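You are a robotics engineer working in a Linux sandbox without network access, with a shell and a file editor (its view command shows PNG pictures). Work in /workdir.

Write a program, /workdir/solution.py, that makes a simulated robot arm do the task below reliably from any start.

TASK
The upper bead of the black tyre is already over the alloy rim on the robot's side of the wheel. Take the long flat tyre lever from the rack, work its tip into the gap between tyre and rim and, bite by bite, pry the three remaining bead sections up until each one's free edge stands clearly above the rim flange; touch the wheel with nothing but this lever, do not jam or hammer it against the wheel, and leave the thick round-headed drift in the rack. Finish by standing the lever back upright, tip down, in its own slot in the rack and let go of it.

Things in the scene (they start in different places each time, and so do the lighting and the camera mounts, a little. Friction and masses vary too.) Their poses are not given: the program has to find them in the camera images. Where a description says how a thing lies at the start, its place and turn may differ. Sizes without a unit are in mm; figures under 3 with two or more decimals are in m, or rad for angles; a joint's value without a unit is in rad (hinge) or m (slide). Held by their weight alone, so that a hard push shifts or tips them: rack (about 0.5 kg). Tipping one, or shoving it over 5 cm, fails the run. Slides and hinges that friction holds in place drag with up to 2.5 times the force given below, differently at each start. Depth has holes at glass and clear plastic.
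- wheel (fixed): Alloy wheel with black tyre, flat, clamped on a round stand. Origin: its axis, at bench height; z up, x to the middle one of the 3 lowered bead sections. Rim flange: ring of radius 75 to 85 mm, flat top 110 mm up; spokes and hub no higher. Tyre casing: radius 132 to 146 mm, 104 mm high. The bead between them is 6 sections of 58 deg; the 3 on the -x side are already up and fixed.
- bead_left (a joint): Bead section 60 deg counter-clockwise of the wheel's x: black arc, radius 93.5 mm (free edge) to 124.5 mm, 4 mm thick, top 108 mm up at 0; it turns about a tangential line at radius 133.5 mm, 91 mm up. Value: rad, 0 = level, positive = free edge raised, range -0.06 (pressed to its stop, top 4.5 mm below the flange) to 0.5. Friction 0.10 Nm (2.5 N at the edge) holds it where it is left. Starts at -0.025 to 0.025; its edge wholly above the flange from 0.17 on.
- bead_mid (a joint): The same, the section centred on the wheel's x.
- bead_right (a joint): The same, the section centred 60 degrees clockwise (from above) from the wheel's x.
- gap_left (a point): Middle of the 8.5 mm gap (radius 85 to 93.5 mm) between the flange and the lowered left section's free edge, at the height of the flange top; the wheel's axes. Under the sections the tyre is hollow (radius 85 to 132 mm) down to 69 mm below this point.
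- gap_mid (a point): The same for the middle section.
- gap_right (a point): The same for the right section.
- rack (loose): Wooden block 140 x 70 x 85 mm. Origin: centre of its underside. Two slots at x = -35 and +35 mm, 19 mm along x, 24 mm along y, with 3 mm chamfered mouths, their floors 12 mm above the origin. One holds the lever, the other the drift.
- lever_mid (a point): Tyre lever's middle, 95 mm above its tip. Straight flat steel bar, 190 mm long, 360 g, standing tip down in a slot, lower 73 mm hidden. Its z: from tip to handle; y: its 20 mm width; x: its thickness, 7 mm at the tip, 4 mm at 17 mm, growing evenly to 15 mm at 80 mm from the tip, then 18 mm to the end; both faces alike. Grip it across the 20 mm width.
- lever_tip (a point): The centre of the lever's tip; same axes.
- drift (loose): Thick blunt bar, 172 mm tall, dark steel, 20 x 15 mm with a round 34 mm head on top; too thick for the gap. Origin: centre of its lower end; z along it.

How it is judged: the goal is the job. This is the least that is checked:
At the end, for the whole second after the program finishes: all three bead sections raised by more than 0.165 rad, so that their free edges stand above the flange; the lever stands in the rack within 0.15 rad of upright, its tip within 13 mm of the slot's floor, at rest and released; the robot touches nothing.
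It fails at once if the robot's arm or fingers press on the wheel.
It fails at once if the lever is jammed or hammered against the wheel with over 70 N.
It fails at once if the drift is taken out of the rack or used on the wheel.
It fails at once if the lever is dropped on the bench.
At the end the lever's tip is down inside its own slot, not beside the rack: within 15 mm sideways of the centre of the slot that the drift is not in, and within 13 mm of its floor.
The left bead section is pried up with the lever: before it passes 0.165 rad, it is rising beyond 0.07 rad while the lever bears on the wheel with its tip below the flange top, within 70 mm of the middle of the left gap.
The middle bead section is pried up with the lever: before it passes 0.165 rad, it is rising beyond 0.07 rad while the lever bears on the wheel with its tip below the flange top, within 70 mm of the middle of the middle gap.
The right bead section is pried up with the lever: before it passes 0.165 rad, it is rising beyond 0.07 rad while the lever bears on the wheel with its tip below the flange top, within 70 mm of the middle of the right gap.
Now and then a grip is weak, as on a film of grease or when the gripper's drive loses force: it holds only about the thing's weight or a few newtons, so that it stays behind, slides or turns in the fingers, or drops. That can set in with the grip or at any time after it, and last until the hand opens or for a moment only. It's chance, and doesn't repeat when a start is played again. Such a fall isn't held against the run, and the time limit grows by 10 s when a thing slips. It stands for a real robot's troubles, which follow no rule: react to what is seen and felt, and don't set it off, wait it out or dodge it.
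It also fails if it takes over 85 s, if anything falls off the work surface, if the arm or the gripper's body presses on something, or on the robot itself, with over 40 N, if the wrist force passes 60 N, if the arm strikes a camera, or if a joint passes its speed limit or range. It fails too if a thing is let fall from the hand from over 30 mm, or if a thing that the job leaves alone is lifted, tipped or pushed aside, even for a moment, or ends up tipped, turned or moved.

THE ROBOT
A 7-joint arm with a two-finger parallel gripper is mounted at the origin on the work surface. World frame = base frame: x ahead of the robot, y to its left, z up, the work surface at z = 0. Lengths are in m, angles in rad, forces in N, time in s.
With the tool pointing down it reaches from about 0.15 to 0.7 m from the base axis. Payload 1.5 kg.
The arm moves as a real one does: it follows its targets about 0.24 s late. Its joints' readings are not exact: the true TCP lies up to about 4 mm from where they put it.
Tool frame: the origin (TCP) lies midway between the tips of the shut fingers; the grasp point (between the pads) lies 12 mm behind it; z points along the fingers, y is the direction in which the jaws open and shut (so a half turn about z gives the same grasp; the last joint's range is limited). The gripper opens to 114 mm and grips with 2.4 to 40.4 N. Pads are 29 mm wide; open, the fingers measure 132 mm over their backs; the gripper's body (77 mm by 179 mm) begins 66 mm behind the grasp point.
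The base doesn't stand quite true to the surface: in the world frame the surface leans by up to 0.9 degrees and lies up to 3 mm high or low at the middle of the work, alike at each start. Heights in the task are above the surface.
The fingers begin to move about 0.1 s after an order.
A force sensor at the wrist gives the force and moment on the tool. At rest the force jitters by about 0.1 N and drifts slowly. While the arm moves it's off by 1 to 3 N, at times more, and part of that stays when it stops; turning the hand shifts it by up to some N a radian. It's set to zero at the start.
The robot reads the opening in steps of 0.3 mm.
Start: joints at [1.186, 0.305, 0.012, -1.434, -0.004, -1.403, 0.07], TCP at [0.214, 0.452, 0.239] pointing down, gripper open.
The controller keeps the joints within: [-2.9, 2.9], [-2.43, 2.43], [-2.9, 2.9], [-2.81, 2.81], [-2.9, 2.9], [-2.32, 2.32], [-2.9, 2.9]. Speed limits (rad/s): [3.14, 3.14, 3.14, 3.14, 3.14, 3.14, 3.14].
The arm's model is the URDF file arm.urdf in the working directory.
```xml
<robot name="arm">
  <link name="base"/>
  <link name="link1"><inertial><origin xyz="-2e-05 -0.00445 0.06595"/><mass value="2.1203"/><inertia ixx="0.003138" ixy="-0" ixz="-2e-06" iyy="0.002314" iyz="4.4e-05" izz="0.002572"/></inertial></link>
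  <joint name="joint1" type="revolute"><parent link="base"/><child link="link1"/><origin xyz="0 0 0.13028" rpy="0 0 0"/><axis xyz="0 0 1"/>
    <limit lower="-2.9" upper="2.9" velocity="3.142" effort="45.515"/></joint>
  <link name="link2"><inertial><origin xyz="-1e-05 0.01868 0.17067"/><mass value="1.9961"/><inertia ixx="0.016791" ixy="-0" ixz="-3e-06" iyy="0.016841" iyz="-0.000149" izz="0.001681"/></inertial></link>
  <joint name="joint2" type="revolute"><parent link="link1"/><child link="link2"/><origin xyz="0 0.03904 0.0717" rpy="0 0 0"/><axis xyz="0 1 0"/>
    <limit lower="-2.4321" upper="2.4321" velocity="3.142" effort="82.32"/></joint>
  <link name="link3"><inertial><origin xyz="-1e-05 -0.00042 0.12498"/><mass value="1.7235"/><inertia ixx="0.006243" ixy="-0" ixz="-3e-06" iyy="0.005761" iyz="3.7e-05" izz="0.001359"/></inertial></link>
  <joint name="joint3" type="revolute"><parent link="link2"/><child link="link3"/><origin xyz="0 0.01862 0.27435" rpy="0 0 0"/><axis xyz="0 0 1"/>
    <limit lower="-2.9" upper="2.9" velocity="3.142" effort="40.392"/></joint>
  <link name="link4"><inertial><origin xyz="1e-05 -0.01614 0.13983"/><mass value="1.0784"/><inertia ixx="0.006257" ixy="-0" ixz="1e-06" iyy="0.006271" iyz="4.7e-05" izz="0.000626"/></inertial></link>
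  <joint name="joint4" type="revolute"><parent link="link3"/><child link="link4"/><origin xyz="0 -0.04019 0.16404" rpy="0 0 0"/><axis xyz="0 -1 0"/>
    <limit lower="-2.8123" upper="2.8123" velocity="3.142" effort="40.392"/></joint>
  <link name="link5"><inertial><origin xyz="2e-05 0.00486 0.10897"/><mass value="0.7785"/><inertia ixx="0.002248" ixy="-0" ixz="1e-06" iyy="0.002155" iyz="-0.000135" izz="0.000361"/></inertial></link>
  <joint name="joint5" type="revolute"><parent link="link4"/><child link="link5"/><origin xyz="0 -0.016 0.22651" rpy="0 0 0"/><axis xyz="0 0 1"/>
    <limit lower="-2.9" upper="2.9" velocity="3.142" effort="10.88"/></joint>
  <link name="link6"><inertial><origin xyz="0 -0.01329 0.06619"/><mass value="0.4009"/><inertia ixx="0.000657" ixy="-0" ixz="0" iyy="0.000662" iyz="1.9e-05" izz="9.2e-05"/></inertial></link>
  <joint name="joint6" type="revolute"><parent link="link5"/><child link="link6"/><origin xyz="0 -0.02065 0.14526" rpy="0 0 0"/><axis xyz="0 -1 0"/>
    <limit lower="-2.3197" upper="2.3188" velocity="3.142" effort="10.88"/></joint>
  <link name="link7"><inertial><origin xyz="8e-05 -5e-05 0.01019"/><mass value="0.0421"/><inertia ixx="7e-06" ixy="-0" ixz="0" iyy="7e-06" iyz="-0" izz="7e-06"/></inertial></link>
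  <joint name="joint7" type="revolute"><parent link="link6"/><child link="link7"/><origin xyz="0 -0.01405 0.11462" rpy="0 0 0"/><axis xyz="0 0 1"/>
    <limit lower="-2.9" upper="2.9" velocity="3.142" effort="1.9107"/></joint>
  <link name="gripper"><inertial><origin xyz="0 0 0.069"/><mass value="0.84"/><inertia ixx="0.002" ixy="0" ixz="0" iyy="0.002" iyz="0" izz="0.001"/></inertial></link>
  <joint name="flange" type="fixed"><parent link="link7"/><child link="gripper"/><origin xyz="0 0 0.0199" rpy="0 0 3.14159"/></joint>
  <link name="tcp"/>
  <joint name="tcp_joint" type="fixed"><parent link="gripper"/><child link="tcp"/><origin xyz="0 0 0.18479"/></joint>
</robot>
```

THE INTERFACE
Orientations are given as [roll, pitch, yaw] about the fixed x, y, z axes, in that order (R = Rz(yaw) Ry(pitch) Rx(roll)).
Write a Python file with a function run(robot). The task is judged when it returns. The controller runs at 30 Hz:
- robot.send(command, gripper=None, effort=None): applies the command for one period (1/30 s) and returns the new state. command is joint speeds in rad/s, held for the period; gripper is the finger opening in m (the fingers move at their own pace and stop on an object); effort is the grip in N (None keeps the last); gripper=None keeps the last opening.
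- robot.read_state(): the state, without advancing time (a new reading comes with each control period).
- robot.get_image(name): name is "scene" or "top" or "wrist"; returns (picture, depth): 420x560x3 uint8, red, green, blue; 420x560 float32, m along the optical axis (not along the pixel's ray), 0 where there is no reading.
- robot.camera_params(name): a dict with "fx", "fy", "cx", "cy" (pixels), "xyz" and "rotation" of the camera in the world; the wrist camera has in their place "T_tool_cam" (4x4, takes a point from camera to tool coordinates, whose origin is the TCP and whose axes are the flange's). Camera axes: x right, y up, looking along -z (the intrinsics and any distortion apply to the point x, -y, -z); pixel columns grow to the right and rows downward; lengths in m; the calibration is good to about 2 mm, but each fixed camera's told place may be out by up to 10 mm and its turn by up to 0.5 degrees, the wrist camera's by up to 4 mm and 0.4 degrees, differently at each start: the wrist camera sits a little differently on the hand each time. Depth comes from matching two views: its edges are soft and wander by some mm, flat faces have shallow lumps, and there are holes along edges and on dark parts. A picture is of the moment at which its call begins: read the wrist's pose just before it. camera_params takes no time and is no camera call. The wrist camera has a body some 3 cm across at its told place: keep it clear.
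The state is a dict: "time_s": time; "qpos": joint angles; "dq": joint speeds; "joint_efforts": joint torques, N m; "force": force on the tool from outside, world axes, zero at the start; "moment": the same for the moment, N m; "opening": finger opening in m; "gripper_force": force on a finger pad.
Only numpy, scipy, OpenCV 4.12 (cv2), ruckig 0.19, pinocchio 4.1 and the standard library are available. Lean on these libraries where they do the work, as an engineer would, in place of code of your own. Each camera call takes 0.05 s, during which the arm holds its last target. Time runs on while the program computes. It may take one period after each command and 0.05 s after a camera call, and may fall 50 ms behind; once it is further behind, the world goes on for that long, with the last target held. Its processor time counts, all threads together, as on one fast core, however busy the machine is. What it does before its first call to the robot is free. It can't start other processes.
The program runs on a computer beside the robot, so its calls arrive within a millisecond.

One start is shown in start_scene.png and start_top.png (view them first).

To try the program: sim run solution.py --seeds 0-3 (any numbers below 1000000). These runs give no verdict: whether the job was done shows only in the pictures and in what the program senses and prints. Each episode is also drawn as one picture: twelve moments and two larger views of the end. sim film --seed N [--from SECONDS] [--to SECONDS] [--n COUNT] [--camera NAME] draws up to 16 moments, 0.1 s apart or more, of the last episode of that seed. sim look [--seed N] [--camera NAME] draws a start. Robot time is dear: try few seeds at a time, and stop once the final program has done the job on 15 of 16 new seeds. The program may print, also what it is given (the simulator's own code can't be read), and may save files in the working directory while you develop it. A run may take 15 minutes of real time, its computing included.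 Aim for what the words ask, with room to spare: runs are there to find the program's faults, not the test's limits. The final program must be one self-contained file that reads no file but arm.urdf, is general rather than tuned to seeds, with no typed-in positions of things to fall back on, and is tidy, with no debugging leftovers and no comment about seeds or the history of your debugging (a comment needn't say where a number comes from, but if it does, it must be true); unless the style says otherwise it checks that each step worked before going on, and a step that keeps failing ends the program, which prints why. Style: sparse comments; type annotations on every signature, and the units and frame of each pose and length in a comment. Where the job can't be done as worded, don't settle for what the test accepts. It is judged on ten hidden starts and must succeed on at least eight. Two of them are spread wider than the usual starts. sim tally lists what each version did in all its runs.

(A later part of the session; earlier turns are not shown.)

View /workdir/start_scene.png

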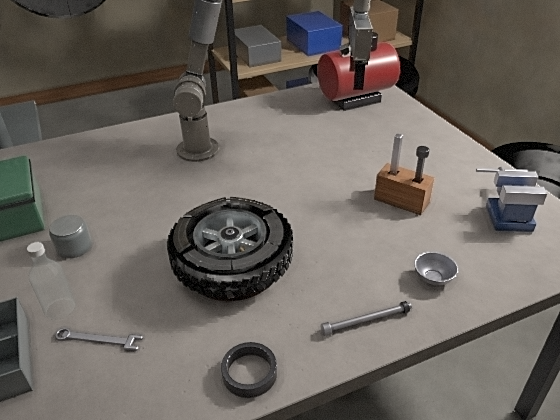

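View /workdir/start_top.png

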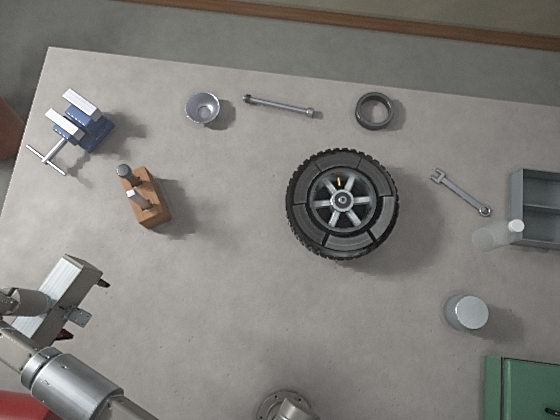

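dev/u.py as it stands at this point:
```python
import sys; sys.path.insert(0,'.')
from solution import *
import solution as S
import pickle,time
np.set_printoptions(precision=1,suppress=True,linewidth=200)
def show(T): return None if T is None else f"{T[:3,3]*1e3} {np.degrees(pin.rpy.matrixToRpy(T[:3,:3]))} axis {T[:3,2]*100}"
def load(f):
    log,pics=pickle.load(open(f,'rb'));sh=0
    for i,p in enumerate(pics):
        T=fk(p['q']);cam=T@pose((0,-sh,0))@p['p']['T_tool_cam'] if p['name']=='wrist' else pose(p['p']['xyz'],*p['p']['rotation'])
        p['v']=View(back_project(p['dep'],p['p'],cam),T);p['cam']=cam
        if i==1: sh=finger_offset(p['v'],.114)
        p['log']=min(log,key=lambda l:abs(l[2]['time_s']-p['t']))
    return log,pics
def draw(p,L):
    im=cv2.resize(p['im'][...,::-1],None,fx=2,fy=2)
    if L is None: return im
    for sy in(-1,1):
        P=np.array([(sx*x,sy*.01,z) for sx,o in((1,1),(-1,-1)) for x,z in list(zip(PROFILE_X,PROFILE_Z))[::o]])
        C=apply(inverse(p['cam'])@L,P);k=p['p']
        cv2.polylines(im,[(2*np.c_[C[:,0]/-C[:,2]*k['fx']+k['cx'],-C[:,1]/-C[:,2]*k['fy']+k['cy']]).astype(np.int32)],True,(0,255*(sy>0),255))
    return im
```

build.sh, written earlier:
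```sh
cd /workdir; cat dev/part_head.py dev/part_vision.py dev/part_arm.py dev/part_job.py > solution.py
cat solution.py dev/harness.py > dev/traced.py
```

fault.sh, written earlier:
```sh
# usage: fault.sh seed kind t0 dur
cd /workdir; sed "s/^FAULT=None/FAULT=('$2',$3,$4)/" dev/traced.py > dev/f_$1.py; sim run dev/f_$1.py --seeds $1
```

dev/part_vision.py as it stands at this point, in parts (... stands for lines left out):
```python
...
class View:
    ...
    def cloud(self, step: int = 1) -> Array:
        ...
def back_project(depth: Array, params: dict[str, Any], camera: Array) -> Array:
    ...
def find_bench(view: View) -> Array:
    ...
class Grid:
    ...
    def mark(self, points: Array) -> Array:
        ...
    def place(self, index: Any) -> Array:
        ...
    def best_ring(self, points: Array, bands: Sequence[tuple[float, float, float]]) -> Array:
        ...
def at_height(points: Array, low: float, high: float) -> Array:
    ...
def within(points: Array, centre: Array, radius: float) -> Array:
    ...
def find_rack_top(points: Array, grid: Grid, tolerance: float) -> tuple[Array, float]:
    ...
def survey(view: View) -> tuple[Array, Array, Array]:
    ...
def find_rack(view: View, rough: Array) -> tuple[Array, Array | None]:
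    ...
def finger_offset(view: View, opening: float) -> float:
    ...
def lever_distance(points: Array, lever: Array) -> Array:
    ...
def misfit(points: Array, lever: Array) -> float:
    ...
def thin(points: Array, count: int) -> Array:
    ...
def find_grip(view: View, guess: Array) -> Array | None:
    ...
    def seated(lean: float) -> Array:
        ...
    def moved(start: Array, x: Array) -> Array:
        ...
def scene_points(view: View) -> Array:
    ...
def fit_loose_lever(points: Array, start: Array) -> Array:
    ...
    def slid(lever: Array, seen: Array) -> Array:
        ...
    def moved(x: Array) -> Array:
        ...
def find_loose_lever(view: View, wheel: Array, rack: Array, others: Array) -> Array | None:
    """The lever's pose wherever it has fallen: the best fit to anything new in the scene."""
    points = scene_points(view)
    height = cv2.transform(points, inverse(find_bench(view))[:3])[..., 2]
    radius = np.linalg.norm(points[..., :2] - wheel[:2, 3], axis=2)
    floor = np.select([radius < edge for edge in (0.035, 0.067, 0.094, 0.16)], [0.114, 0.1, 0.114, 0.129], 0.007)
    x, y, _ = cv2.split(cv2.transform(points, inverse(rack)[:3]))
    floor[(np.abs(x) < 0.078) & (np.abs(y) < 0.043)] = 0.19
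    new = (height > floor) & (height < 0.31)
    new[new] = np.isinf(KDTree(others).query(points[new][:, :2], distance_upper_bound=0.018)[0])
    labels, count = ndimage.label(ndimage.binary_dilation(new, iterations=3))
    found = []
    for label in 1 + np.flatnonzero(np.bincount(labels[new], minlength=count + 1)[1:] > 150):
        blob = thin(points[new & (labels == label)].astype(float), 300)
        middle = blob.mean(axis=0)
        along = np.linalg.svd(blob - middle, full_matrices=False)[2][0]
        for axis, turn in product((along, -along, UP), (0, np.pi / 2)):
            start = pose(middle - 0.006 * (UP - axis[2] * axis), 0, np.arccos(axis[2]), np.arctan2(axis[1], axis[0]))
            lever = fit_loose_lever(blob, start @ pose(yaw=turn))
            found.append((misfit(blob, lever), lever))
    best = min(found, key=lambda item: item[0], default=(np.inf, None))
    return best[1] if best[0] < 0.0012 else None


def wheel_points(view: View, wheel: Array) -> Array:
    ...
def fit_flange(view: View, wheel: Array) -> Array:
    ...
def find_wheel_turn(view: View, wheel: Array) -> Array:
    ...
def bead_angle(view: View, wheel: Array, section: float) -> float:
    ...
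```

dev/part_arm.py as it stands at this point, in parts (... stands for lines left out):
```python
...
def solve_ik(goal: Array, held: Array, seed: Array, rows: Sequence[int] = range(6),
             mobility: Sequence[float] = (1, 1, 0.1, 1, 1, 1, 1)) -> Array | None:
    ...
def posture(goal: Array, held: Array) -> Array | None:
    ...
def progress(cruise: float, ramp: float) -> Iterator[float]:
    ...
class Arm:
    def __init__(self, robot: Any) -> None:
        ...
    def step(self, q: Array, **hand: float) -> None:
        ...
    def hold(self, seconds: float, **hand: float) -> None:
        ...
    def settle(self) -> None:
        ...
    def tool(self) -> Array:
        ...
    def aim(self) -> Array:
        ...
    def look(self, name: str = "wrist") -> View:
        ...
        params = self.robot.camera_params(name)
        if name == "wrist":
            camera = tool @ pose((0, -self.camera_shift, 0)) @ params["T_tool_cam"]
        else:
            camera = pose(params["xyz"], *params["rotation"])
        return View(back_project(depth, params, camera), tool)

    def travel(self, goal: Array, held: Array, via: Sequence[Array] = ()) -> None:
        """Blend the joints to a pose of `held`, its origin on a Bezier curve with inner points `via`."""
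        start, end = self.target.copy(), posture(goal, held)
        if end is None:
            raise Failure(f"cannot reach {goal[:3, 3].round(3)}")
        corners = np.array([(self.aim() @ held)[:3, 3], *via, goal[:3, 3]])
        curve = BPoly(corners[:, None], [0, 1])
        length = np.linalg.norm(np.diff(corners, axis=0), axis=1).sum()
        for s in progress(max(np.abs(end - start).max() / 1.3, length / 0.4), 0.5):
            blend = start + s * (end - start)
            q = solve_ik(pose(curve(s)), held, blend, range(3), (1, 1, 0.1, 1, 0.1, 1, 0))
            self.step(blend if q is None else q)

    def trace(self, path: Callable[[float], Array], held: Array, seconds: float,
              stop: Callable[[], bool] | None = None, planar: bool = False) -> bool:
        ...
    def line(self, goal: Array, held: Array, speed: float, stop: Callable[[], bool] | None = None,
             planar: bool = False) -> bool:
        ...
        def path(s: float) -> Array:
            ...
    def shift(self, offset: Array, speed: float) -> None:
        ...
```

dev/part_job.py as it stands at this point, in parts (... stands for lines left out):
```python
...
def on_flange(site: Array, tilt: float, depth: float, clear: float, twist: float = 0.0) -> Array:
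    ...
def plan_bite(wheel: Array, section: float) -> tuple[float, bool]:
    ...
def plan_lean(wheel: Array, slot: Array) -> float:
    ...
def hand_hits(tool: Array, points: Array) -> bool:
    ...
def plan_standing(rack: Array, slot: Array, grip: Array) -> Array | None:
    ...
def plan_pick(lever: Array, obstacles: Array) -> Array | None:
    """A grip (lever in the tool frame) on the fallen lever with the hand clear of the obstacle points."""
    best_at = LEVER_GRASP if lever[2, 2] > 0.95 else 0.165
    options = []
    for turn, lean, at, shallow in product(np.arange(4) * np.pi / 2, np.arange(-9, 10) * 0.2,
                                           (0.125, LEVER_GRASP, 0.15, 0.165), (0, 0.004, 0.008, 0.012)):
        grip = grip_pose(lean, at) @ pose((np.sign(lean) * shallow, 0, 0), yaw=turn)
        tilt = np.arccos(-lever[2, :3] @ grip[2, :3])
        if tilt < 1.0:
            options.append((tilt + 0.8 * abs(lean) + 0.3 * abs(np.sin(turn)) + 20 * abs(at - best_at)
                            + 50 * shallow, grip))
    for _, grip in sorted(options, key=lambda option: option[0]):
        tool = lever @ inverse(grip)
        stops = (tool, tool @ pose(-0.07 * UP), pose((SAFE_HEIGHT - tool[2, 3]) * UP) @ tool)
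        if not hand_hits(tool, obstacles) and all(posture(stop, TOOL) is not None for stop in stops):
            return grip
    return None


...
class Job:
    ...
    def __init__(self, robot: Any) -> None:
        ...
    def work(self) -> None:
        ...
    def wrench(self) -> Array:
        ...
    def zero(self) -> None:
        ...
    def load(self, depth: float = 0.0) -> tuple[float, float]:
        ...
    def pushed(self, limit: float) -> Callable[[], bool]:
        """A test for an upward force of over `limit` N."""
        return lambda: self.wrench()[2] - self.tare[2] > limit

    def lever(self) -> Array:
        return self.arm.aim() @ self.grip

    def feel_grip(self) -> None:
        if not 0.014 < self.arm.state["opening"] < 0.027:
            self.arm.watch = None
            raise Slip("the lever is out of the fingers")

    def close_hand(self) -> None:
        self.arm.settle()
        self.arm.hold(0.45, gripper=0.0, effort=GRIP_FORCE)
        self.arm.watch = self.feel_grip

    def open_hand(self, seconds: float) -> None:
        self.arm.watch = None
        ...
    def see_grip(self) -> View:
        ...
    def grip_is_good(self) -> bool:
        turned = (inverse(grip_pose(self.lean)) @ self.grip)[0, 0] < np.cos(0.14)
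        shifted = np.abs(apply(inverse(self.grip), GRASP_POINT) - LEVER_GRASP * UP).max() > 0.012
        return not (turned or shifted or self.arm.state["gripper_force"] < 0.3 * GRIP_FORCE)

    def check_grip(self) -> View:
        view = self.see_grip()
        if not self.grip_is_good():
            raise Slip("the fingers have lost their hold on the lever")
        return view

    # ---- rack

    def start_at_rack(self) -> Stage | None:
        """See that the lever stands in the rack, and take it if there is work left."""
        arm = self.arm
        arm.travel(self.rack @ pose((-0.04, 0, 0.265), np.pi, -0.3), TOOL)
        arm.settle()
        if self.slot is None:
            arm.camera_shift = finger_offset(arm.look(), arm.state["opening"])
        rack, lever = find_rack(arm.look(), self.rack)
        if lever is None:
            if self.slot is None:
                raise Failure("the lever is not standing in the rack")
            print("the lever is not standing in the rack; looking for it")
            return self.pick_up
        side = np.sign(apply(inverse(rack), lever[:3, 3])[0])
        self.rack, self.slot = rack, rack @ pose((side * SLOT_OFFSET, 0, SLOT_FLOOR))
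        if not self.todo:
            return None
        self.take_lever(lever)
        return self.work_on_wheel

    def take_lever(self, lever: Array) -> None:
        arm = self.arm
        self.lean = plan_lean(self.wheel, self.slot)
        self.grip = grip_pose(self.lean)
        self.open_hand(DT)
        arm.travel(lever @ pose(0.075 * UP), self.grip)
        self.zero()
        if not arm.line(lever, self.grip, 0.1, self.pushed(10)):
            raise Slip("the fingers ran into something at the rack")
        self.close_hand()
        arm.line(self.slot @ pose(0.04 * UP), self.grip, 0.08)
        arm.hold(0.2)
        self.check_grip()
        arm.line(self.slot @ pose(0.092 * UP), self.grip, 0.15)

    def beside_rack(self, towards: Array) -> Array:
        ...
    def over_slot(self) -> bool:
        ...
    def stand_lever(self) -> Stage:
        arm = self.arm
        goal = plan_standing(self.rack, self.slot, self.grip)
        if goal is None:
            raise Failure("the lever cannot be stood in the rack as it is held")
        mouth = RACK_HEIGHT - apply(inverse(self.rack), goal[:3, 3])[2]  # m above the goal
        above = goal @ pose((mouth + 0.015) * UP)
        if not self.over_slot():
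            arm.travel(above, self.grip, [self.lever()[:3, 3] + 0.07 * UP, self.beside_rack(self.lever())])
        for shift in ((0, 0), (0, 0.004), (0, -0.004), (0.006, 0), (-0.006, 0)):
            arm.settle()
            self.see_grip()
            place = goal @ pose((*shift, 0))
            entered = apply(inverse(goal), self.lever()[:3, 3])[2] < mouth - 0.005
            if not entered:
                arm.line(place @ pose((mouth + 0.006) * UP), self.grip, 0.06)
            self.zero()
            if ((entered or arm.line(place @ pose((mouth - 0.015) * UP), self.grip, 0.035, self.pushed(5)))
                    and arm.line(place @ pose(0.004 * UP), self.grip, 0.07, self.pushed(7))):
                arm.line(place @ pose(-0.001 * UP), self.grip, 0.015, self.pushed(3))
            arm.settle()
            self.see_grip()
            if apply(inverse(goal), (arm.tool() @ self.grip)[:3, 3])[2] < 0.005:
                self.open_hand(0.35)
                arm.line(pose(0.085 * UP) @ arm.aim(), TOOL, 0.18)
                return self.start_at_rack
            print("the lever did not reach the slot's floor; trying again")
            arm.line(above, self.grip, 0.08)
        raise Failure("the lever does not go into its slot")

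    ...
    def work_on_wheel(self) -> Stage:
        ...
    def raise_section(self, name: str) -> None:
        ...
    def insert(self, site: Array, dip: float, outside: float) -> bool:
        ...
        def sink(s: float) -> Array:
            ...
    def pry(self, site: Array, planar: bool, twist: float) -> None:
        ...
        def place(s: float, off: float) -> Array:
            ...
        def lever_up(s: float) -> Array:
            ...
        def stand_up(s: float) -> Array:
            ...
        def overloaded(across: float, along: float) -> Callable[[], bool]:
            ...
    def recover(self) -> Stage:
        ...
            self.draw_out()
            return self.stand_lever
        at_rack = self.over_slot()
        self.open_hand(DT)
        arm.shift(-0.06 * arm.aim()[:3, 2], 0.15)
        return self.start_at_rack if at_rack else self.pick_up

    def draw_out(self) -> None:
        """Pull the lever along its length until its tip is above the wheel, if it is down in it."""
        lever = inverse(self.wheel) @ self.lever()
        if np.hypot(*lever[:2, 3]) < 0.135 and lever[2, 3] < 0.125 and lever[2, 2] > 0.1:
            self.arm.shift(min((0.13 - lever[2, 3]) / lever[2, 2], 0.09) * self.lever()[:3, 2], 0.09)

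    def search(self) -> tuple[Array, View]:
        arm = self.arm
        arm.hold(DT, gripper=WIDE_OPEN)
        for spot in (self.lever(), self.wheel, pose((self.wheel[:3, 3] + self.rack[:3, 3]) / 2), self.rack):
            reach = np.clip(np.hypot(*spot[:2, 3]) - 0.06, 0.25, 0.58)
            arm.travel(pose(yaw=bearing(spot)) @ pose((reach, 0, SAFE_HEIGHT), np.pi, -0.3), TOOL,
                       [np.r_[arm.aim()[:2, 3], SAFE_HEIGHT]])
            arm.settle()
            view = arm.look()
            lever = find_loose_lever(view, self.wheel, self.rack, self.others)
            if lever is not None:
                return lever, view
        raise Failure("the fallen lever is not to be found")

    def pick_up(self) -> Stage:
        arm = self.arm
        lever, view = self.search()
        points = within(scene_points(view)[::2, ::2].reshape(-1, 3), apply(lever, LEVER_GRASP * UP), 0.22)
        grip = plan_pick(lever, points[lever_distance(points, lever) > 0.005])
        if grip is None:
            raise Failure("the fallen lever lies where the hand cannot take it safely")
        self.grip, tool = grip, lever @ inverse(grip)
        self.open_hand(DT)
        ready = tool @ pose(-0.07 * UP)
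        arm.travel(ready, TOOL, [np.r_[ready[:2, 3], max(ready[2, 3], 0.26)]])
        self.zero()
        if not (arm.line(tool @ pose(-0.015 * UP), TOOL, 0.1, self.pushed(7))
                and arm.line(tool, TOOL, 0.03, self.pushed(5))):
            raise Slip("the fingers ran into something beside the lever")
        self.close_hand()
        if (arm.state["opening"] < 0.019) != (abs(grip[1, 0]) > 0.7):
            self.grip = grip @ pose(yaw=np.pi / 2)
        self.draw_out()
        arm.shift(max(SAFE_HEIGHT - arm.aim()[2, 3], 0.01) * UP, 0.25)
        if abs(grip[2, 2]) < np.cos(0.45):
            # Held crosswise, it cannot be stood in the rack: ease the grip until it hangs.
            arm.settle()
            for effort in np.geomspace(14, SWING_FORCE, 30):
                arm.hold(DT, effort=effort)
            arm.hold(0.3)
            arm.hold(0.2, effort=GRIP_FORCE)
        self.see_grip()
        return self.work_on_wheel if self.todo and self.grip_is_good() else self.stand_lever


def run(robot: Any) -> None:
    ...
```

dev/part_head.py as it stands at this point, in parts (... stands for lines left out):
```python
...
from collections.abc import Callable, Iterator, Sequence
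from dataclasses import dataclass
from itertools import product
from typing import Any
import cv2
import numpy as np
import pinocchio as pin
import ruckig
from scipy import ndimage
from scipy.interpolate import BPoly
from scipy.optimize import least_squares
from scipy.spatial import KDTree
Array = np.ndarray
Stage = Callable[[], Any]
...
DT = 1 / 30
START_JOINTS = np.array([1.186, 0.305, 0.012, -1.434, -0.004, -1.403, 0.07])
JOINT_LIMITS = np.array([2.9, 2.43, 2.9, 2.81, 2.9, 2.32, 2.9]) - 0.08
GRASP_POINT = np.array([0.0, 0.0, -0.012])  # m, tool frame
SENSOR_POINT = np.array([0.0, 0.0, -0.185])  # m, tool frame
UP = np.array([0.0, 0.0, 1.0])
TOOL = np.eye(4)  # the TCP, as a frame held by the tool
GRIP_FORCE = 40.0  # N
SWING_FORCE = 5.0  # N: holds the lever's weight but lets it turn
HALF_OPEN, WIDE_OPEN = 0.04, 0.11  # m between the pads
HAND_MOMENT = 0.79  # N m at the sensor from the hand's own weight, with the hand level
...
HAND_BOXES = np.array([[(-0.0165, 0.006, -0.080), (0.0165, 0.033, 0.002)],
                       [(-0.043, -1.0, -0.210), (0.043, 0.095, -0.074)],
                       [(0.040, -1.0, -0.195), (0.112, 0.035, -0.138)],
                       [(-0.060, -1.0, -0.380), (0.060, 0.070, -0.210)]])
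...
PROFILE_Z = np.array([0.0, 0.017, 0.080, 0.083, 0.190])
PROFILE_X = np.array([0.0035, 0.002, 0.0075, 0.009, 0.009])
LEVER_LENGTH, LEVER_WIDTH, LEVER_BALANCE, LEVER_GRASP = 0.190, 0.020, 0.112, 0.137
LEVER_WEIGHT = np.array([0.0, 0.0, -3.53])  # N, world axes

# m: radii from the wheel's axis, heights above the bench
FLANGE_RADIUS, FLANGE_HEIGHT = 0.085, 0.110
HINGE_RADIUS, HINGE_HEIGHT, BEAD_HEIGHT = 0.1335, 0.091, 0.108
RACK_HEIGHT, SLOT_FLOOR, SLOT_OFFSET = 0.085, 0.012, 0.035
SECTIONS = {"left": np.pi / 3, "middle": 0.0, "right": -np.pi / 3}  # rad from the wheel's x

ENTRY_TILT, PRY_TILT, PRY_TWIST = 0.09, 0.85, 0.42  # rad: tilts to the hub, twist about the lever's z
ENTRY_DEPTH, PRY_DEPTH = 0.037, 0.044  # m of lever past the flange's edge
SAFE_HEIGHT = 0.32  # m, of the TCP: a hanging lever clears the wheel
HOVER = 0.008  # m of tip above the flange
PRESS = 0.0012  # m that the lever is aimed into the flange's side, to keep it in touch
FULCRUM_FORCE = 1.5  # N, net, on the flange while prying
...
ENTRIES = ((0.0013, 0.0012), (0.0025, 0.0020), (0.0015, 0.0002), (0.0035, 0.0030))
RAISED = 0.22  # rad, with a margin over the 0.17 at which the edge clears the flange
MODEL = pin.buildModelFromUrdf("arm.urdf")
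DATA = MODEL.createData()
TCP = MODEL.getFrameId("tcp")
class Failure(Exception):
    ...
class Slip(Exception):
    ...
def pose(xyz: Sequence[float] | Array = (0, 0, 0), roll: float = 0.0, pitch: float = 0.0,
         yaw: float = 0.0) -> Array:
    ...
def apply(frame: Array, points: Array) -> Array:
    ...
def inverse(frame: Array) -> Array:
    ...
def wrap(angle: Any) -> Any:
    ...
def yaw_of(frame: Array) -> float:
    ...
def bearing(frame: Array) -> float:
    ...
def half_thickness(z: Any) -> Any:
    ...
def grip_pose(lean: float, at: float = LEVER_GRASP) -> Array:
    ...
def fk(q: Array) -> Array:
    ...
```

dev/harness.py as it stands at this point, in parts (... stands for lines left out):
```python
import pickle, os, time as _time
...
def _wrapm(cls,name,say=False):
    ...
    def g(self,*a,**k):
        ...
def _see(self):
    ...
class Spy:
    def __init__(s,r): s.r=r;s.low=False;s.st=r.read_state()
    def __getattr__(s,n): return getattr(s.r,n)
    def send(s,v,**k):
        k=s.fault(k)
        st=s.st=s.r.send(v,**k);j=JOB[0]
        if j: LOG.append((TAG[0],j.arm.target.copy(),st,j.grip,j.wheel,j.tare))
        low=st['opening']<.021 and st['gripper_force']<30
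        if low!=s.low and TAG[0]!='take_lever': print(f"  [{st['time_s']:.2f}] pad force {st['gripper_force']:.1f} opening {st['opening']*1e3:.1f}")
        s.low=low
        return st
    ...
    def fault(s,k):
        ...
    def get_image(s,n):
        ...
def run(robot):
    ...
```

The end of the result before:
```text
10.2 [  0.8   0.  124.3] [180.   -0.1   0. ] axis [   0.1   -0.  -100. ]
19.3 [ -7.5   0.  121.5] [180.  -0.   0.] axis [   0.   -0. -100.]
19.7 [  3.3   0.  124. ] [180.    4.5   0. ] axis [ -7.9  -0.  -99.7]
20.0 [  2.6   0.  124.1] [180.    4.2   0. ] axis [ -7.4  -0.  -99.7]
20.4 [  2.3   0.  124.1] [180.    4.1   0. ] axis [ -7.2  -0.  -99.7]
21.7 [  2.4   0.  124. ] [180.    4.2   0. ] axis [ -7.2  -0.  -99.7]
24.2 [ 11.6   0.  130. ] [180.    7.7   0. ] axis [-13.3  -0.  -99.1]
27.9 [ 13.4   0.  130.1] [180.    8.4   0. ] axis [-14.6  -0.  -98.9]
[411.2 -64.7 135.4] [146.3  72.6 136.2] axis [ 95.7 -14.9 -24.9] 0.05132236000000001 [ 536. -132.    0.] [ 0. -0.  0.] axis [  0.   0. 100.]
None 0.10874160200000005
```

```bash
cd /workdir; (sh dev/fault.sh 11 drop 16.2 1.0 > dev/o1 & sh dev/fault.sh 3 drop 7.45 0.5 > dev/o2 & sh dev/fault.sh 12 drop 21.0 0.6 > dev/o3 ; wait); cat dev/o1 dev/o2 dev/o3
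```

```text
seed 11: ran (22.13 s, 0.22 s of it while the program computed)
  peaks (forces smoothed over 0.04 s; joint_speed as a share of its limit): {'wrist_N': 5.91, 'joint_speed': 0.44}
  printed:
      [2.1] take_lever
      [6.9] work_on_wheel
      [16.2] EMULATED drop
      [17.38] pad force 0.0 opening 20.1
    recovering: the lever is out of the fingers
      [17.4] recover
      [18.05] pad force 0.0 opening 22.0
      [18.4] pick_up
    stopped: the fallen lever lies where the hand cannot take it safely
      end 20.8 s, wheel yaw -39, slot [516.7 358. ] yaw -36 lean 0.0 dev/log_477_-169_16.2.pkl
seed 11 drawn, picture: /workdir/pics/film_23_11.png
1 run
seed 3: ran (17.69 s, 0.21 s of it while the program computed)
  peaks (forces smoothed over 0.04 s; joint_speed as a share of its limit): {'wrist_N': 4.69, 'joint_speed': 0.44}
  printed:
      [2.1] take_lever
      [6.9] work_on_wheel
      [7.5] EMULATED drop
      [8.13] pad force 0.0 opening 20.1
    recovering: the lever is out of the fingers
      [8.2] recover
      [9.30] pad force 0.0 opening 22.0
      [9.7] pick_up
      [15.62] pad force 10.5 opening 18.5
      [15.66] pad force 39.3 opening 18.0
    stopped: the path leaves the arm's reach
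      end 16.4 s, wheel yaw -0, slot [412.4 347.7] yaw -15 lean 0.0 dev/log_520_-112_7.45.pkl
seed 3 drawn, picture: /workdir/pics/film_25_3.png
1 run
seed 12: ran (90.45 s, 0.33 s of it while the program computed)
  peaks (forces smoothed over 0.04 s; joint_speed as a share of its limit): {'wrist_N': 6.2, 'joint_speed': 0.75}
  printed:
      [1.7] take_lever
      [5.8] grip moved: -0.8 deg, [-1.7 -0.   0. ] mm (lean 0.0)
      [6.5] work_on_wheel
    left section raised to 0.29 rad
      [21.0] EMULATED drop
      [21.78] pad force 0.0 opening 20.1
    recovering: the lever is out of the fingers
      [21.9] recover
      [22.45] pad force 0.0 opening 22.0
      [22.9] pick_up
      [29.89] pad force 28.2 opening 19.8
    recovering: the lever is out of the fingers
      [30.3] recover
      [31.23] pad force 0.0 opening 22.0
      [31.6] pick_up
      [40.98] pad force 14.0 opening 19.8
      [42.28] pad force 40.0 opening 19.8
      [42.5] grip moved: -85.0 deg, [-12.9   0.    5.6] mm (lean 0.0)
      [42.5] stand_lever
      [48.57] pad force 0.0 opening 20.9
      [48.60] pad force 0.0 opening 23.6
      [52.2] take_lever
      [56.3] grip moved: -1.3 deg, [-2.   0.   0.3] mm (lean 0.0)
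      [57.0] work_on_wheel
    middle section raised to 0.28 rad
    right section raised to 0.28 rad
      [80.5] stand_lever
    done: three sections up and the lever back in its slot
      end 89.0 s, wheel yaw -18, slot [365.2 229.9] yaw -7 lean 0.0 dev/log_582_-2_21.0.pkl
seed 12 drawn, picture: /workdir/pics/film_24_12.png
1 run
```

```bash
cd /workdir; sim film --seed 12 --from 21 --to 49 --n 16; cat > dev/t4.py <<'E'
from u import *
out=[]
for f in sys.argv[1:]:
  log,pics=load(f)
  w,r,o=survey(pics[0]['v']);r,l=find_rack(pics[2]['v'],r)
  for p in pics:
    if p['tag']!='pick_up' or p['log'][2]['opening']<.05: continue
    L=find_loose_lever(p['v'],p['log'][4],r,o);print(f,round(p['t'],1),show(L),'x',None if L is None else L[:3,0]*100)
    out.append(cv2.resize(draw(p,L),None,fx=.7,fy=.7))
    if L is None: continue
    P=within(scene_points(p['v'])[::2, ::2].reshape(-1, 3), apply(L, LEVER_GRASP * UP), 0.22)
    g=plan_pick(L,P[lever_distance(P,L)>.005]);print('  grip',show(g))
    if g is not None:print('  ',apply(inverse(g),GRASP_POINT)*1e3,show(L@inverse(g)),posture(L,g))
if len(out)%2: out.append(out[0]*0)
cv2.imwrite('dev/b.png',np.vstack([np.hstack(out[i:i+2]) for i in range(0,len(out),2)]))
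E
OMP_NUM_THREADS=1 python3 dev/t4.py dev/log_477_-169_16.2.pkl dev/log_520_-112_7.45.pkl dev/log_582_-2_21.0.pkl
```

```text
picture: /workdir/pics/part_3_12.png
dev/log_477_-169_16.2.pkl 20.6 [ 750.1 -355.4   -4.4] [ 89.7   0.5 -40.1] axis [-64.4 -76.5   0.6] x [ 76.5 -64.4  -0.9]
  grip None
dev/log_520_-112_7.45.pkl 11.3 [450.2 274.5   6.2] [89.8  6.5  7.8] axis [ 13.6 -99.1   0.3] x [ 98.4  13.5 -11.3]
  grip [-160.6    0.    27.9] [-99.8   0.  -90. ] axis [ 98.5  -0.  -17. ]
   [ -0.  12. 165.] [472.4 113.1   6.9] [173.4   9.5 -83.3] axis [-13.3  15.  -98. ] [ 0.2  0.6  0.  -1.7  0.2 -1.   1.5]
dev/log_582_-2_21.0.pkl 24.4 [681.7  -4.9 114.4] [  26.2   87.6 -162.1] axis [-98.9  14.4   3.8] x [ -4.1  -1.3 -99.9]
  grip [-139.8    0.    42.4] [180.  -68.8   0. ] axis [ 93.2  -0.  -36.2]
   [ -0.   0. 150.] [537.2  16.  108.8] [-178.9   19.   172.1] axis [ 32.   -6.5 -94.5] [ 0.2  0.3 -0.  -1.9 -0.2 -0.6 -2.7]
dev/log_582_-2_21.0.pkl 34.7 [678.6  -7.9 114.9] [  3.5  87.9 174.2] axis [-98.6  16.2   3.6] x [ -3.6   0.4 -99.9]
  grip [-107.6    0.    92.5] [180.  -45.8   0. ] axis [ 71.7  -0.  -69.7]
   [ -0.   0. 150.] [538.6  15.1 111.3] [-179.8   42.1  170.8] axis [ 66.1 -11.  -74.2] [ 0.2  0.2 -0.1 -2.3 -2.1 -0.2 -0.8]
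```

View /workdir/dev/b.png

View /workdir/pics/part_3_12.png

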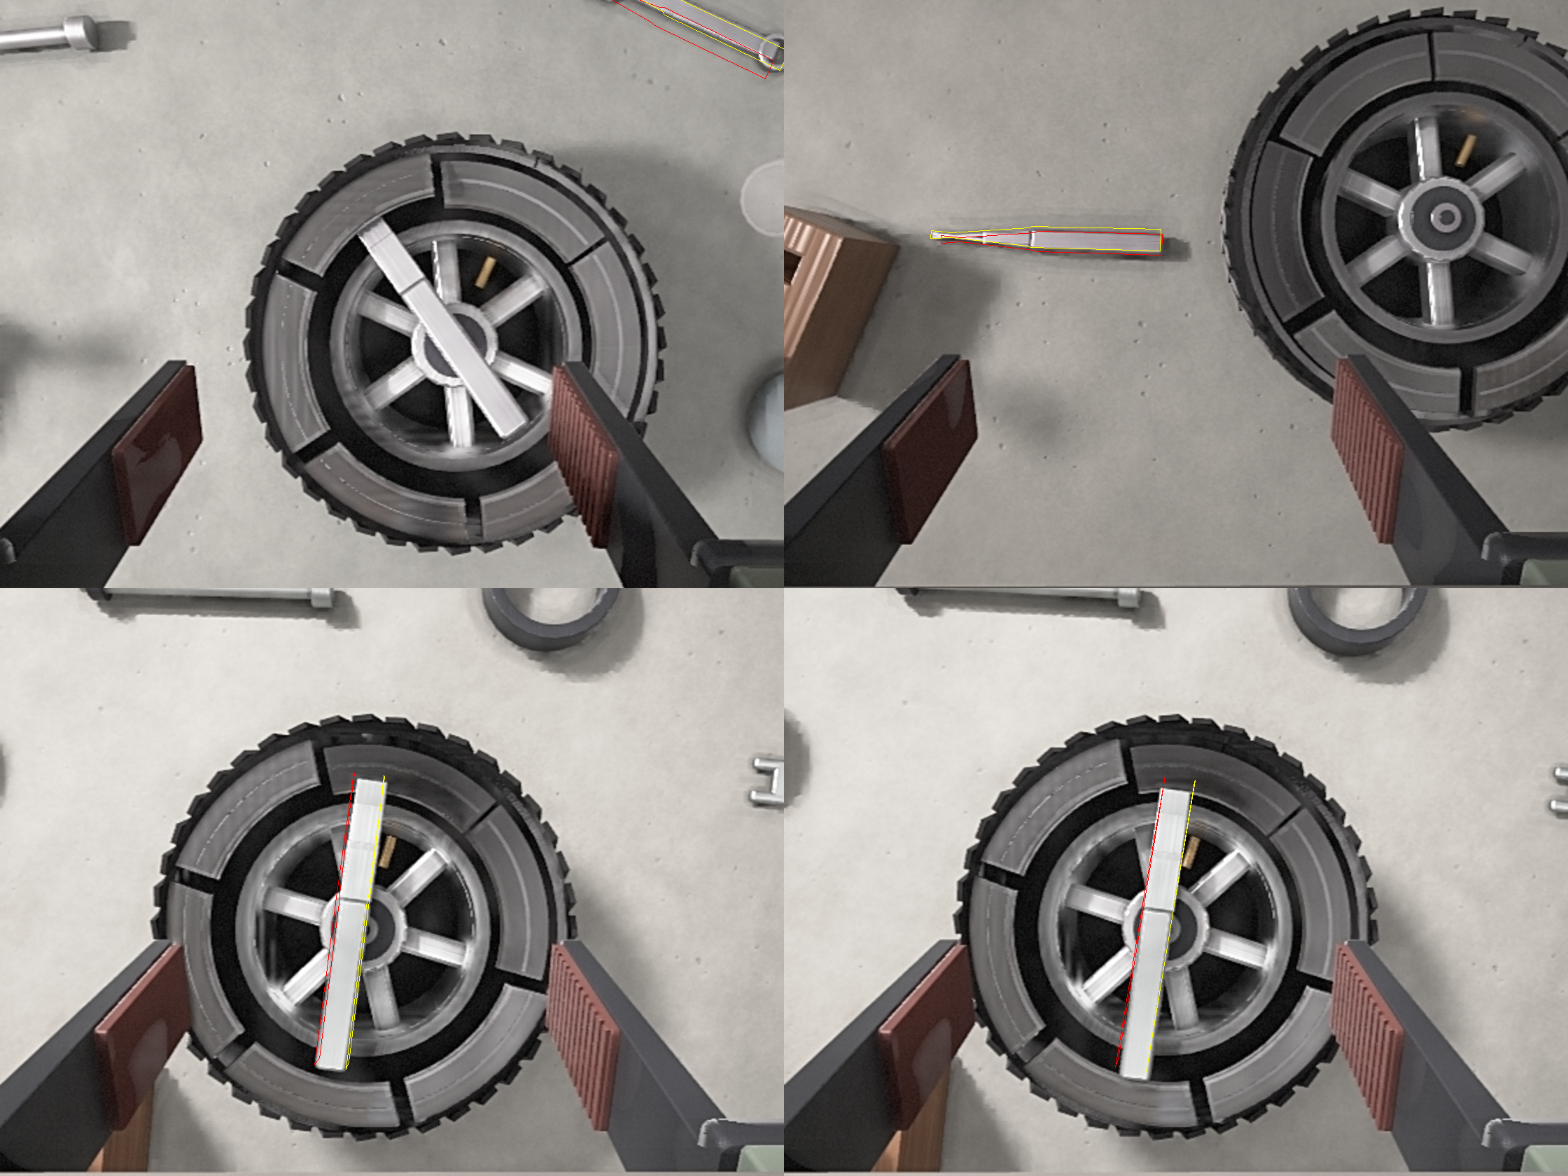

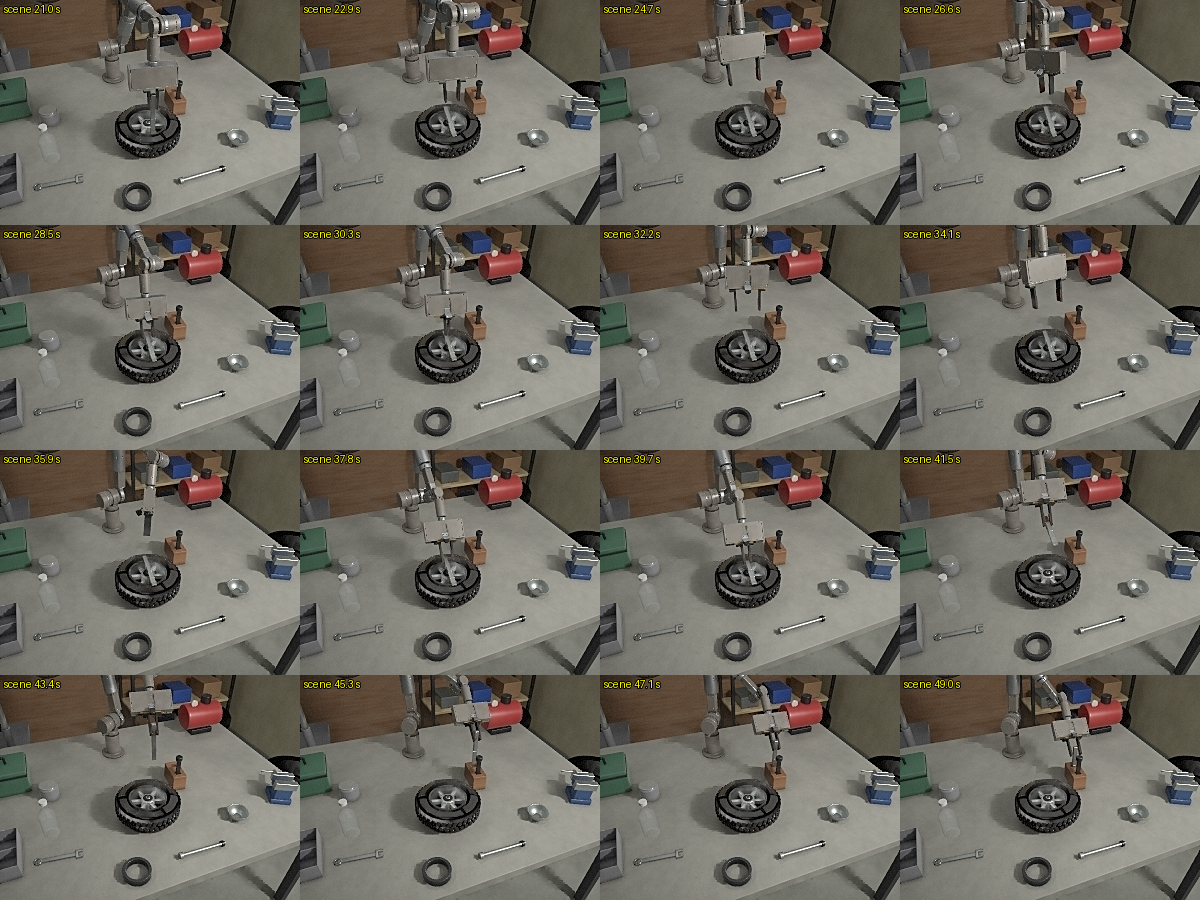

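```bash
cd /workdir; cat > dev/t5.py <<'E'
from u import *
import glob
np.set_printoptions(precision=2)
log,pics=pickle.load(open('dev/log_582_-2_21.0.pkl','rb'))
for tag,q,s,g,W,tare in log[::2]:
    if 28.7<s['time_s']<30.5: print(round(s['time_s'],2),fk(q)[:3,3]*1e3,fk(s['qpos'])[:3,3]*1e3,s['force'],s['moment'],round(s['opening']*1e3,1),round(s['gripper_force'],1))
for f in sorted(glob.glob('dev/log_*')):
    log,pics=pickle.load(open(f,'rb'));o=[]
    for i,(tag,q,s,g,W,tare) in enumerate(log):
        if i>10 and s['gripper_force']<33 and s['gripper_force']>3 and all(l[2]['opening']<.0205 for l in log[i-3:i+2]): o.append(f"{s['time_s']:.2f}:{s['gripper_force']:.0f}")
    print(f,o[:14])
E
python3 dev/t5.py
```

```text
28.73 [535.76  16.28 113.06] [533.92  16.59 119.36] [ 0.63 -0.15 -0.25] [0.03 0.28 0.02] 39.9 0.0
28.79 [536.38  16.16 111.24] [534.47  16.46 117.6 ] [ 0.77 -0.04  0.22] [0.04 0.27 0.01] 39.9 0.0
28.86 [536.85  16.06 109.83] [535.05  16.35 115.77] [ 0.2  -0.02  0.22] [0.03 0.27 0.02] 39.9 0.0
28.93 [537.12  16.01 109.04] [535.63  16.23 113.95] [ 0.29 -0.02  0.11] [0.03 0.28 0.03] 39.9 0.0
28.99 [537.2   15.99 108.81] [536.14  16.11 112.29] [ 0.38 -0.48 -0.06] [0.04 0.28 0.02] 39.9 0.0
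29.06 [537.2   15.99 108.81] [536.55  16.01 110.98] [ 0.63 -0.31  0.28] [0.03 0.27 0.01] 39.9 0.0
29.12 [537.2   15.99 108.81] [536.84  15.94 110.09] [ 0.51  0.02 -0.01] [0.04 0.29 0.01] 39.9 0.0
29.19 [537.2   15.99 108.81] [537.04  15.9  109.59] [ 0.28 -0.5  -0.04] [0.05 0.28 0.01] 39.9 0.0
29.26 [537.2   15.99 108.81] [537.18  15.89 109.31] [ 0.65 -0.18 -0.  ] [0.04 0.27 0.02] 39.9 0.0
29.32 [537.2   15.99 108.81] [537.25  15.88 109.17] [ 0.59 -0.13 -0.03] [0.03 0.27 0.02] 39.9 0.0
29.39 [537.2   15.99 108.81] [537.3   15.88 109.1 ] [ 0.25 -0.08  0.04] [0.02 0.28 0.01] 39.9 0.0
29.46 [537.2   15.99 108.81] [537.31  15.88 109.04] [ 0.25 -0.09 -0.03] [0.04 0.27 0.01] 38.6 0.0
29.52 [537.2   15.99 108.81] [537.32  15.88 109.02] [ 0.3  -0.09  0.03] [0.04 0.26 0.  ] 33.0 0.0
29.59 [537.2   15.99 108.81] [537.32  15.88 109.  ] [ 0.35  0.01 -0.04] [0.03 0.27 0.01] 26.0 0.0
29.66 [537.2   15.99 108.81] [537.37  15.36 109.05] [ 0.83 -0.49 -0.17] [ 0.14  0.23 -0.05] 19.8 39.7
29.73 [537.2   15.99 108.81] [537.48  15.67 109.09] [ 0.71 -0.04 -0.24] [0.1  0.25 0.04] 19.8 39.8
29.79 [537.2   15.99 108.81] [537.47  15.67 109.07] [ 0.8  -0.1  -0.03] [0.11 0.25 0.03] 19.8 39.8
29.86 [537.2   15.99 109.43] [537.43  15.62 109.06] [0.55 0.43 0.09] [0.15 0.25 0.05] 19.8 31.2
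29.93 [537.19  15.99 113.68] [537.44  15.6  109.07] [0.51 0.15 0.24] [0.13 0.27 0.05] 19.8 27.6
29.99 [537.2   15.99 123.39] [537.43  15.6  109.07] [ 0.9   0.13 -0.08] [0.13 0.2  0.05] 19.8 27.4
30.06 [537.2   15.99 138.05] [536.39  15.23 109.08] [ 2.25  0.54 -0.76] [0.11 0.05 0.07] 19.8 27.3
30.12 [537.2   15.99 154.64] [532.68  13.83 110.63] [-0.42 -0.07 -3.81] [0.06 0.5  0.04] 19.8 27.3
30.19 [537.2   15.99 171.31] [532.41  13.46 118.32] [ 0.24  1.3  -3.47] [0.07 0.4  0.  ] 19.8 27.3
30.26 [537.2   15.99 187.98] [533.57  13.82 130.47] [ 0.52  1.47 -3.08] [0.24 0.3  0.07] 14.5 0.0
30.32 [537.2   15.99 196.31] [535.19  13.86 145.57] [ 0.97 -1.75 -1.64] [0.01 0.23 0.01] 3.8 0.0
30.39 [537.2   15.99 196.31] [535.83  13.76 160.82] [-0.48 -1.17  0.82] [ 0.05  0.26 -0.  ] 0.8 0.0
30.46 [537.2   15.99 196.31] [536.76  14.1  173.83] [-0.17  0.03  1.53] [0.05 0.22 0.01] 0.5 0.0
dev/log_462_28.pkl []
dev/log_477_-169_16.2.pkl []
dev/log_478_-169_16.8.pkl []
dev/log_482_21.pkl []
dev/log_507_17_15.5.pkl []
dev/log_520_-112_7.45.pkl []
dev/log_521_-107.pkl []
dev/log_521_12.pkl []
dev/log_531_-50.pkl []
dev/log_536_-132_7.7.pkl []
dev/log_548_-28.pkl []
dev/log_559_-67.pkl []
dev/log_568_-135.pkl []
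dev/log_578_-0.pkl []
dev/log_582_-2_21.0.pkl ['29.86:31', '29.89:28', '29.93:28', '29.96:27', '29.99:27', '30.02:27', '30.06:27', '30.09:27', '30.12:27', '30.16:27', '30.19:27', '30.23:27', '40.98:14', '41.02:14']
```

```bash
cd /workdir; python3 - <<'E'
p='dev/part_vision.py';s=open(p).read()
s=s.replace('''        blob = thin(points[new & (labels == label)].astype(float), 300)
''','''        pixels = new & (labels == label)
        if np.percentile(height[pixels], 75) < 0.014:
            continue
        blob = thin(points[pixels].astype(float), 300)
''')
s=s.replace('''        middle = blob.mean(axis=0)
        along = np.linalg.svd(blob - middle, full_matrices=False)[2][0]
''','''        middle = blob.mean(axis=0)
        along = np.linalg.svd(blob - middle, full_matrices=False)[2][0]
        if np.ptp(blob @ along) < 0.07 and np.median(height[pixels]) < 0.15:
            continue
''')
open(p,'w').write(s)

p='dev/part_arm.py';s=open(p).read()
a=s.index('    def travel');b=s.index('    def trace')
s=s[:a]+'''    def glide(self, end: Array | None, held: Array, via: Sequence[Array], speed: float) -> None:
        """Blend the joints to `end`, the origin of `held` on a Bezier curve with inner points `via` (m)."""
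        if end is None:
            raise Failure("a pose is out of the arm's reach")
        start = self.target.copy()
        corners = np.array([(fk(start) @ held)[:3, 3], *via, (fk(end) @ held)[:3, 3]])
        curve = BPoly(corners[:, None], [0, 1])
        length = np.linalg.norm(np.diff(corners, axis=0), axis=1).sum()
        for s in progress(max(np.abs(end - start).max() / 1.3, length / speed), 0.5):
            blend = start + s * (end - start)
            q = solve_ik(pose(curve(s)), held, blend, range(3), (1, 1, 0.1, 1, 0.1, 1, 0))
            self.step(blend if q is None else q)

    def travel(self, goal: Array, held: Array, via: Sequence[Array] = ()) -> None:
        self.glide(posture(goal, held), held, via, 0.4)

    def shift(self, offset: Array, speed: float) -> None:
        """Move the tool by `offset` (m, world axes) at `speed` m/s, even past a singularity."""
        goal = pose(offset) @ self.aim()
        end = solve_ik(goal, TOOL, self.target)
        if end is None or np.abs(end - self.target).max() > 1.0:
            end = solve_ik(goal, TOOL, self.target, range(3))
        self.glide(end, TOOL, (), speed)

'''+s[b:s.index('    def shift')].rstrip('\n')+'\n\n\n'
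open(p,'w').write(s)

p='dev/part_job.py';s=open(p).read()
s=s.replace('''        if not hand_hits(tool, obstacles) and all(posture(stop, TOOL) is not None for stop in stops):
            return grip
''','''        if hand_hits(tool, obstacles):
            continue
        joints = [posture(stop, TOOL) for stop in stops]
        if all(q is not None for q in joints) and min(abs(q[5]) for q in joints[:2]) > 0.3:
            return grip
''')
s=s.replace("< 0.3 * GRIP_FORCE","< 0.8 * GRIP_FORCE")
s=s.replace('''        arm = self.arm
        over = pose((*self.wheel[:2, 3], 0.16), yaw=bearing(self.wheel))
        detour = [self.beside_rack(over)] if self.over_slot() else []
        arm.travel(over, self.grip, [self.lever()[:3, 3] + 0.05 * UP, *detour])
''','''        arm = self.arm
        if self.tip_on_wheel()[0] > 0.1:
            over = pose((*self.wheel[:2, 3], 0.16), yaw=bearing(self.wheel))
            detour = [self.beside_rack(over)] if self.over_slot() else []
            arm.travel(over, self.grip, [self.lever()[:3, 3] + 0.05 * UP, *detour])
''')
s=s.replace('''    def feel_grip(self)''','''    def tip_on_wheel(self) -> tuple[float, float]:
        """The tip's distance (m) from the wheel's axis, and its height (m) above the flange."""
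        x, y, z = apply(inverse(self.wheel), self.lever()[:3, 3])
        return np.hypot(x, y), z - FLANGE_HEIGHT

    def feel_grip(self)''')
s=s.replace('''    def close_hand(self) -> None:
        self.arm.settle()
''','''    def close_hand(self) -> None:
''')
s=s.replace('''        self.close_hand()
''','''        arm.settle()
        self.close_hand()
''')
s=s.replace('''            self.see_grip()
            self.draw_out()
            return self.stand_lever
''','''            self.see_grip()
            radius, height = self.tip_on_wheel()
            if 0.076 < radius < 0.125 and height < 0.015 and self.lever()[2, 2] > np.cos(0.3):
                self.regrip_on_wheel()
            self.draw_out()
            return self.carry_on()
''')
a=s.index('    def draw_out');b=s.index('    def search')
s=s[:a]+'''    def carry_on(self) -> Stage:
        self.arm.settle()
        self.see_grip()
        good = self.todo and self.grip_is_good() and not self.over_slot()
        return self.work_on_wheel if good else self.stand_lever

    def regrip_on_wheel(self) -> None:
        """Lower the lever until the wheel carries it, then let go and take a fresh hold."""
        arm = self.arm
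        self.zero()
        drop = max(self.tip_on_wheel()[1] + HOLLOW_DEPTH + 0.003, 0.003)
        arm.line(self.lever() @ pose(-drop * UP), self.grip, 0.025, self.pushed(2.5))
        arm.line(arm.tool(), TOOL, 0.05)
        self.see_grip()
        lever = self.lever()
        if self.tip_on_wheel()[1] < -0.02:
            # The gap keeps it standing, so there is time to slide the hand back to its place.
            self.open_hand(0.2)
            self.grip = grip_pose(self.lean)
            arm.line(lever, self.grip, 0.08)
            arm.settle()
        else:
            arm.line(pose(lever[:3, 3], yaw=yaw_of(lever)), self.grip, 0.03)
            arm.settle()
            self.open_hand(0.1)
        self.close_hand()
        self.see_grip()

    def draw_out(self) -> None:
        """Pull the lever along its length until its tip is above the wheel, if it is down in it."""
        radius, height = self.tip_on_wheel()
        axis = self.lever()[:3, 2]
        if radius < 0.135 and height < 0.015 and axis[2] > 0.1:
            self.arm.shift(min((0.02 - height) / axis[2], 0.09) * axis, 0.1)

'''+s[b:]
s=s.replace('''            arm.hold(0.2, effort=GRIP_FORCE)
        self.see_grip()
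        return self.work_on_wheel if self.todo and self.grip_is_good() else self.stand_lever
''','''            arm.hold(DT, effort=GRIP_FORCE)
        return self.carry_on()
''')
open(p,'w').write(s)
p='dev/part_head.py';s=open(p).read()
s=s.replace("SECTIONS = ","HOLLOW_DEPTH = 0.069  # m below the flange's top\nSECTIONS = ")
open(p,'w').write(s)
p='dev/harness.py';s=open(p).read()
s=s.replace("'reseat'","'regrip_on_wheel'").replace('''low=st['opening']<.021 and st['gripper_force']<30
        if low!=s.low and TAG[0]!='take_lever':''','''low=bool(j and j.arm.watch) and st['gripper_force']<33
        if low!=s.low:''')
open(p,'w').write(s)
E
sh dev/build.sh; OMP_NUM_THREADS=1 python3 dev/t4.py dev/log_477_-169_16.2.pkl dev/log_520_-112_7.45.pkl dev/log_582_-2_21.0.pkl; OMP_NUM_THREADS=1 python3 dev/kin2.py 20
```

```text
dev/log_477_-169_16.2.pkl 20.6 [ 594.8 -121.1   99.3] [  -6.9   76.  -165.7] axis [-90.4 -35.4  24. ] x [-23.4  -6.  -97. ]
  grip [-153.8    0.    47.8] [180.  -68.8   0. ] axis [ 93.2  -0.  -36.2]
   [ -0.   0. 165.] [ 447.  -178.6  127. ] [ 178.3    7.3 -159.2] axis [ 10.9   7.3 -99.1] [-0.4  0.3 -0.  -1.8  0.1 -1.   2.3]
dev/log_520_-112_7.45.pkl 11.3 [450.2 274.5   6.2] [89.8  6.5  7.8] axis [ 13.6 -99.1   0.3] x [ 98.4  13.5 -11.3]
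  grip [-160.6    0.    27.9] [-99.8   0.  -90. ] axis [ 98.5  -0.  -17. ]
   [ -0.  12. 165.] [472.4 113.1   6.9] [173.4   9.5 -83.3] axis [-13.3  15.  -98. ] [ 0.2  0.6  0.  -1.7  0.2 -1.   1.5]
dev/log_582_-2_21.0.pkl 24.4 [681.7  -4.9 114.4] [  26.2   87.6 -162.1] axis [-98.9  14.4   3.8] x [ -4.1  -1.3 -99.9]
  grip [-139.8    0.    42.4] [180.  -68.8   0. ] axis [ 93.2  -0.  -36.2]
   [ -0.   0. 150.] [537.2  16.  108.8] [-178.9   19.   172.1] axis [ 32.   -6.5 -94.5] [ 0.2  0.3 -0.  -1.9 -0.2 -0.6 -2.7]
dev/log_582_-2_21.0.pkl 34.7 [678.6  -7.9 114.9] [  3.5  87.9 174.2] axis [-98.6  16.2   3.6] x [ -3.6   0.4 -99.9]
  grip [165.2   0.   -8.8] [  0.  -88.3  -0. ] axis [-100.    -0.     2.9]
   [ -8.  -0. 165.] [515.4  18.9 116.8] [179.9   3.7  -9.3] axis [ -6.5   0.8 -99.8] [ 0.1  0.5  0.  -1.5  0.  -1.2  0.2]
[0.51 0.07] 0.74 [0.36 0.34] 0.44 -1 0.0  t 48.3 vmax 1.88 acc 45.0 q4 -2.2 q7 2.08 drift 0.07
[ 0.59 -0.01] 0.46 [0.38 0.39] -0.49 -1 0.0  t 49.9 vmax 1.77 acc 45.0 q4 -2.0 q7 1.92 drift 0.06
[0.6  0.04] 0.6 [0.32 0.35] 0.35 -1 0.0  t 48.9 vmax 1.81 acc 46.0 q4 -1.98 q7 1.94 drift 0.069
[ 0.5  -0.09] -0.62 [0.39 0.25] -0.3 1 0.0  t 48.2 vmax 1.91 acc 45.0 q4 -2.22 q7 2.16 drift 0.07
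0 48.43999999999981
```

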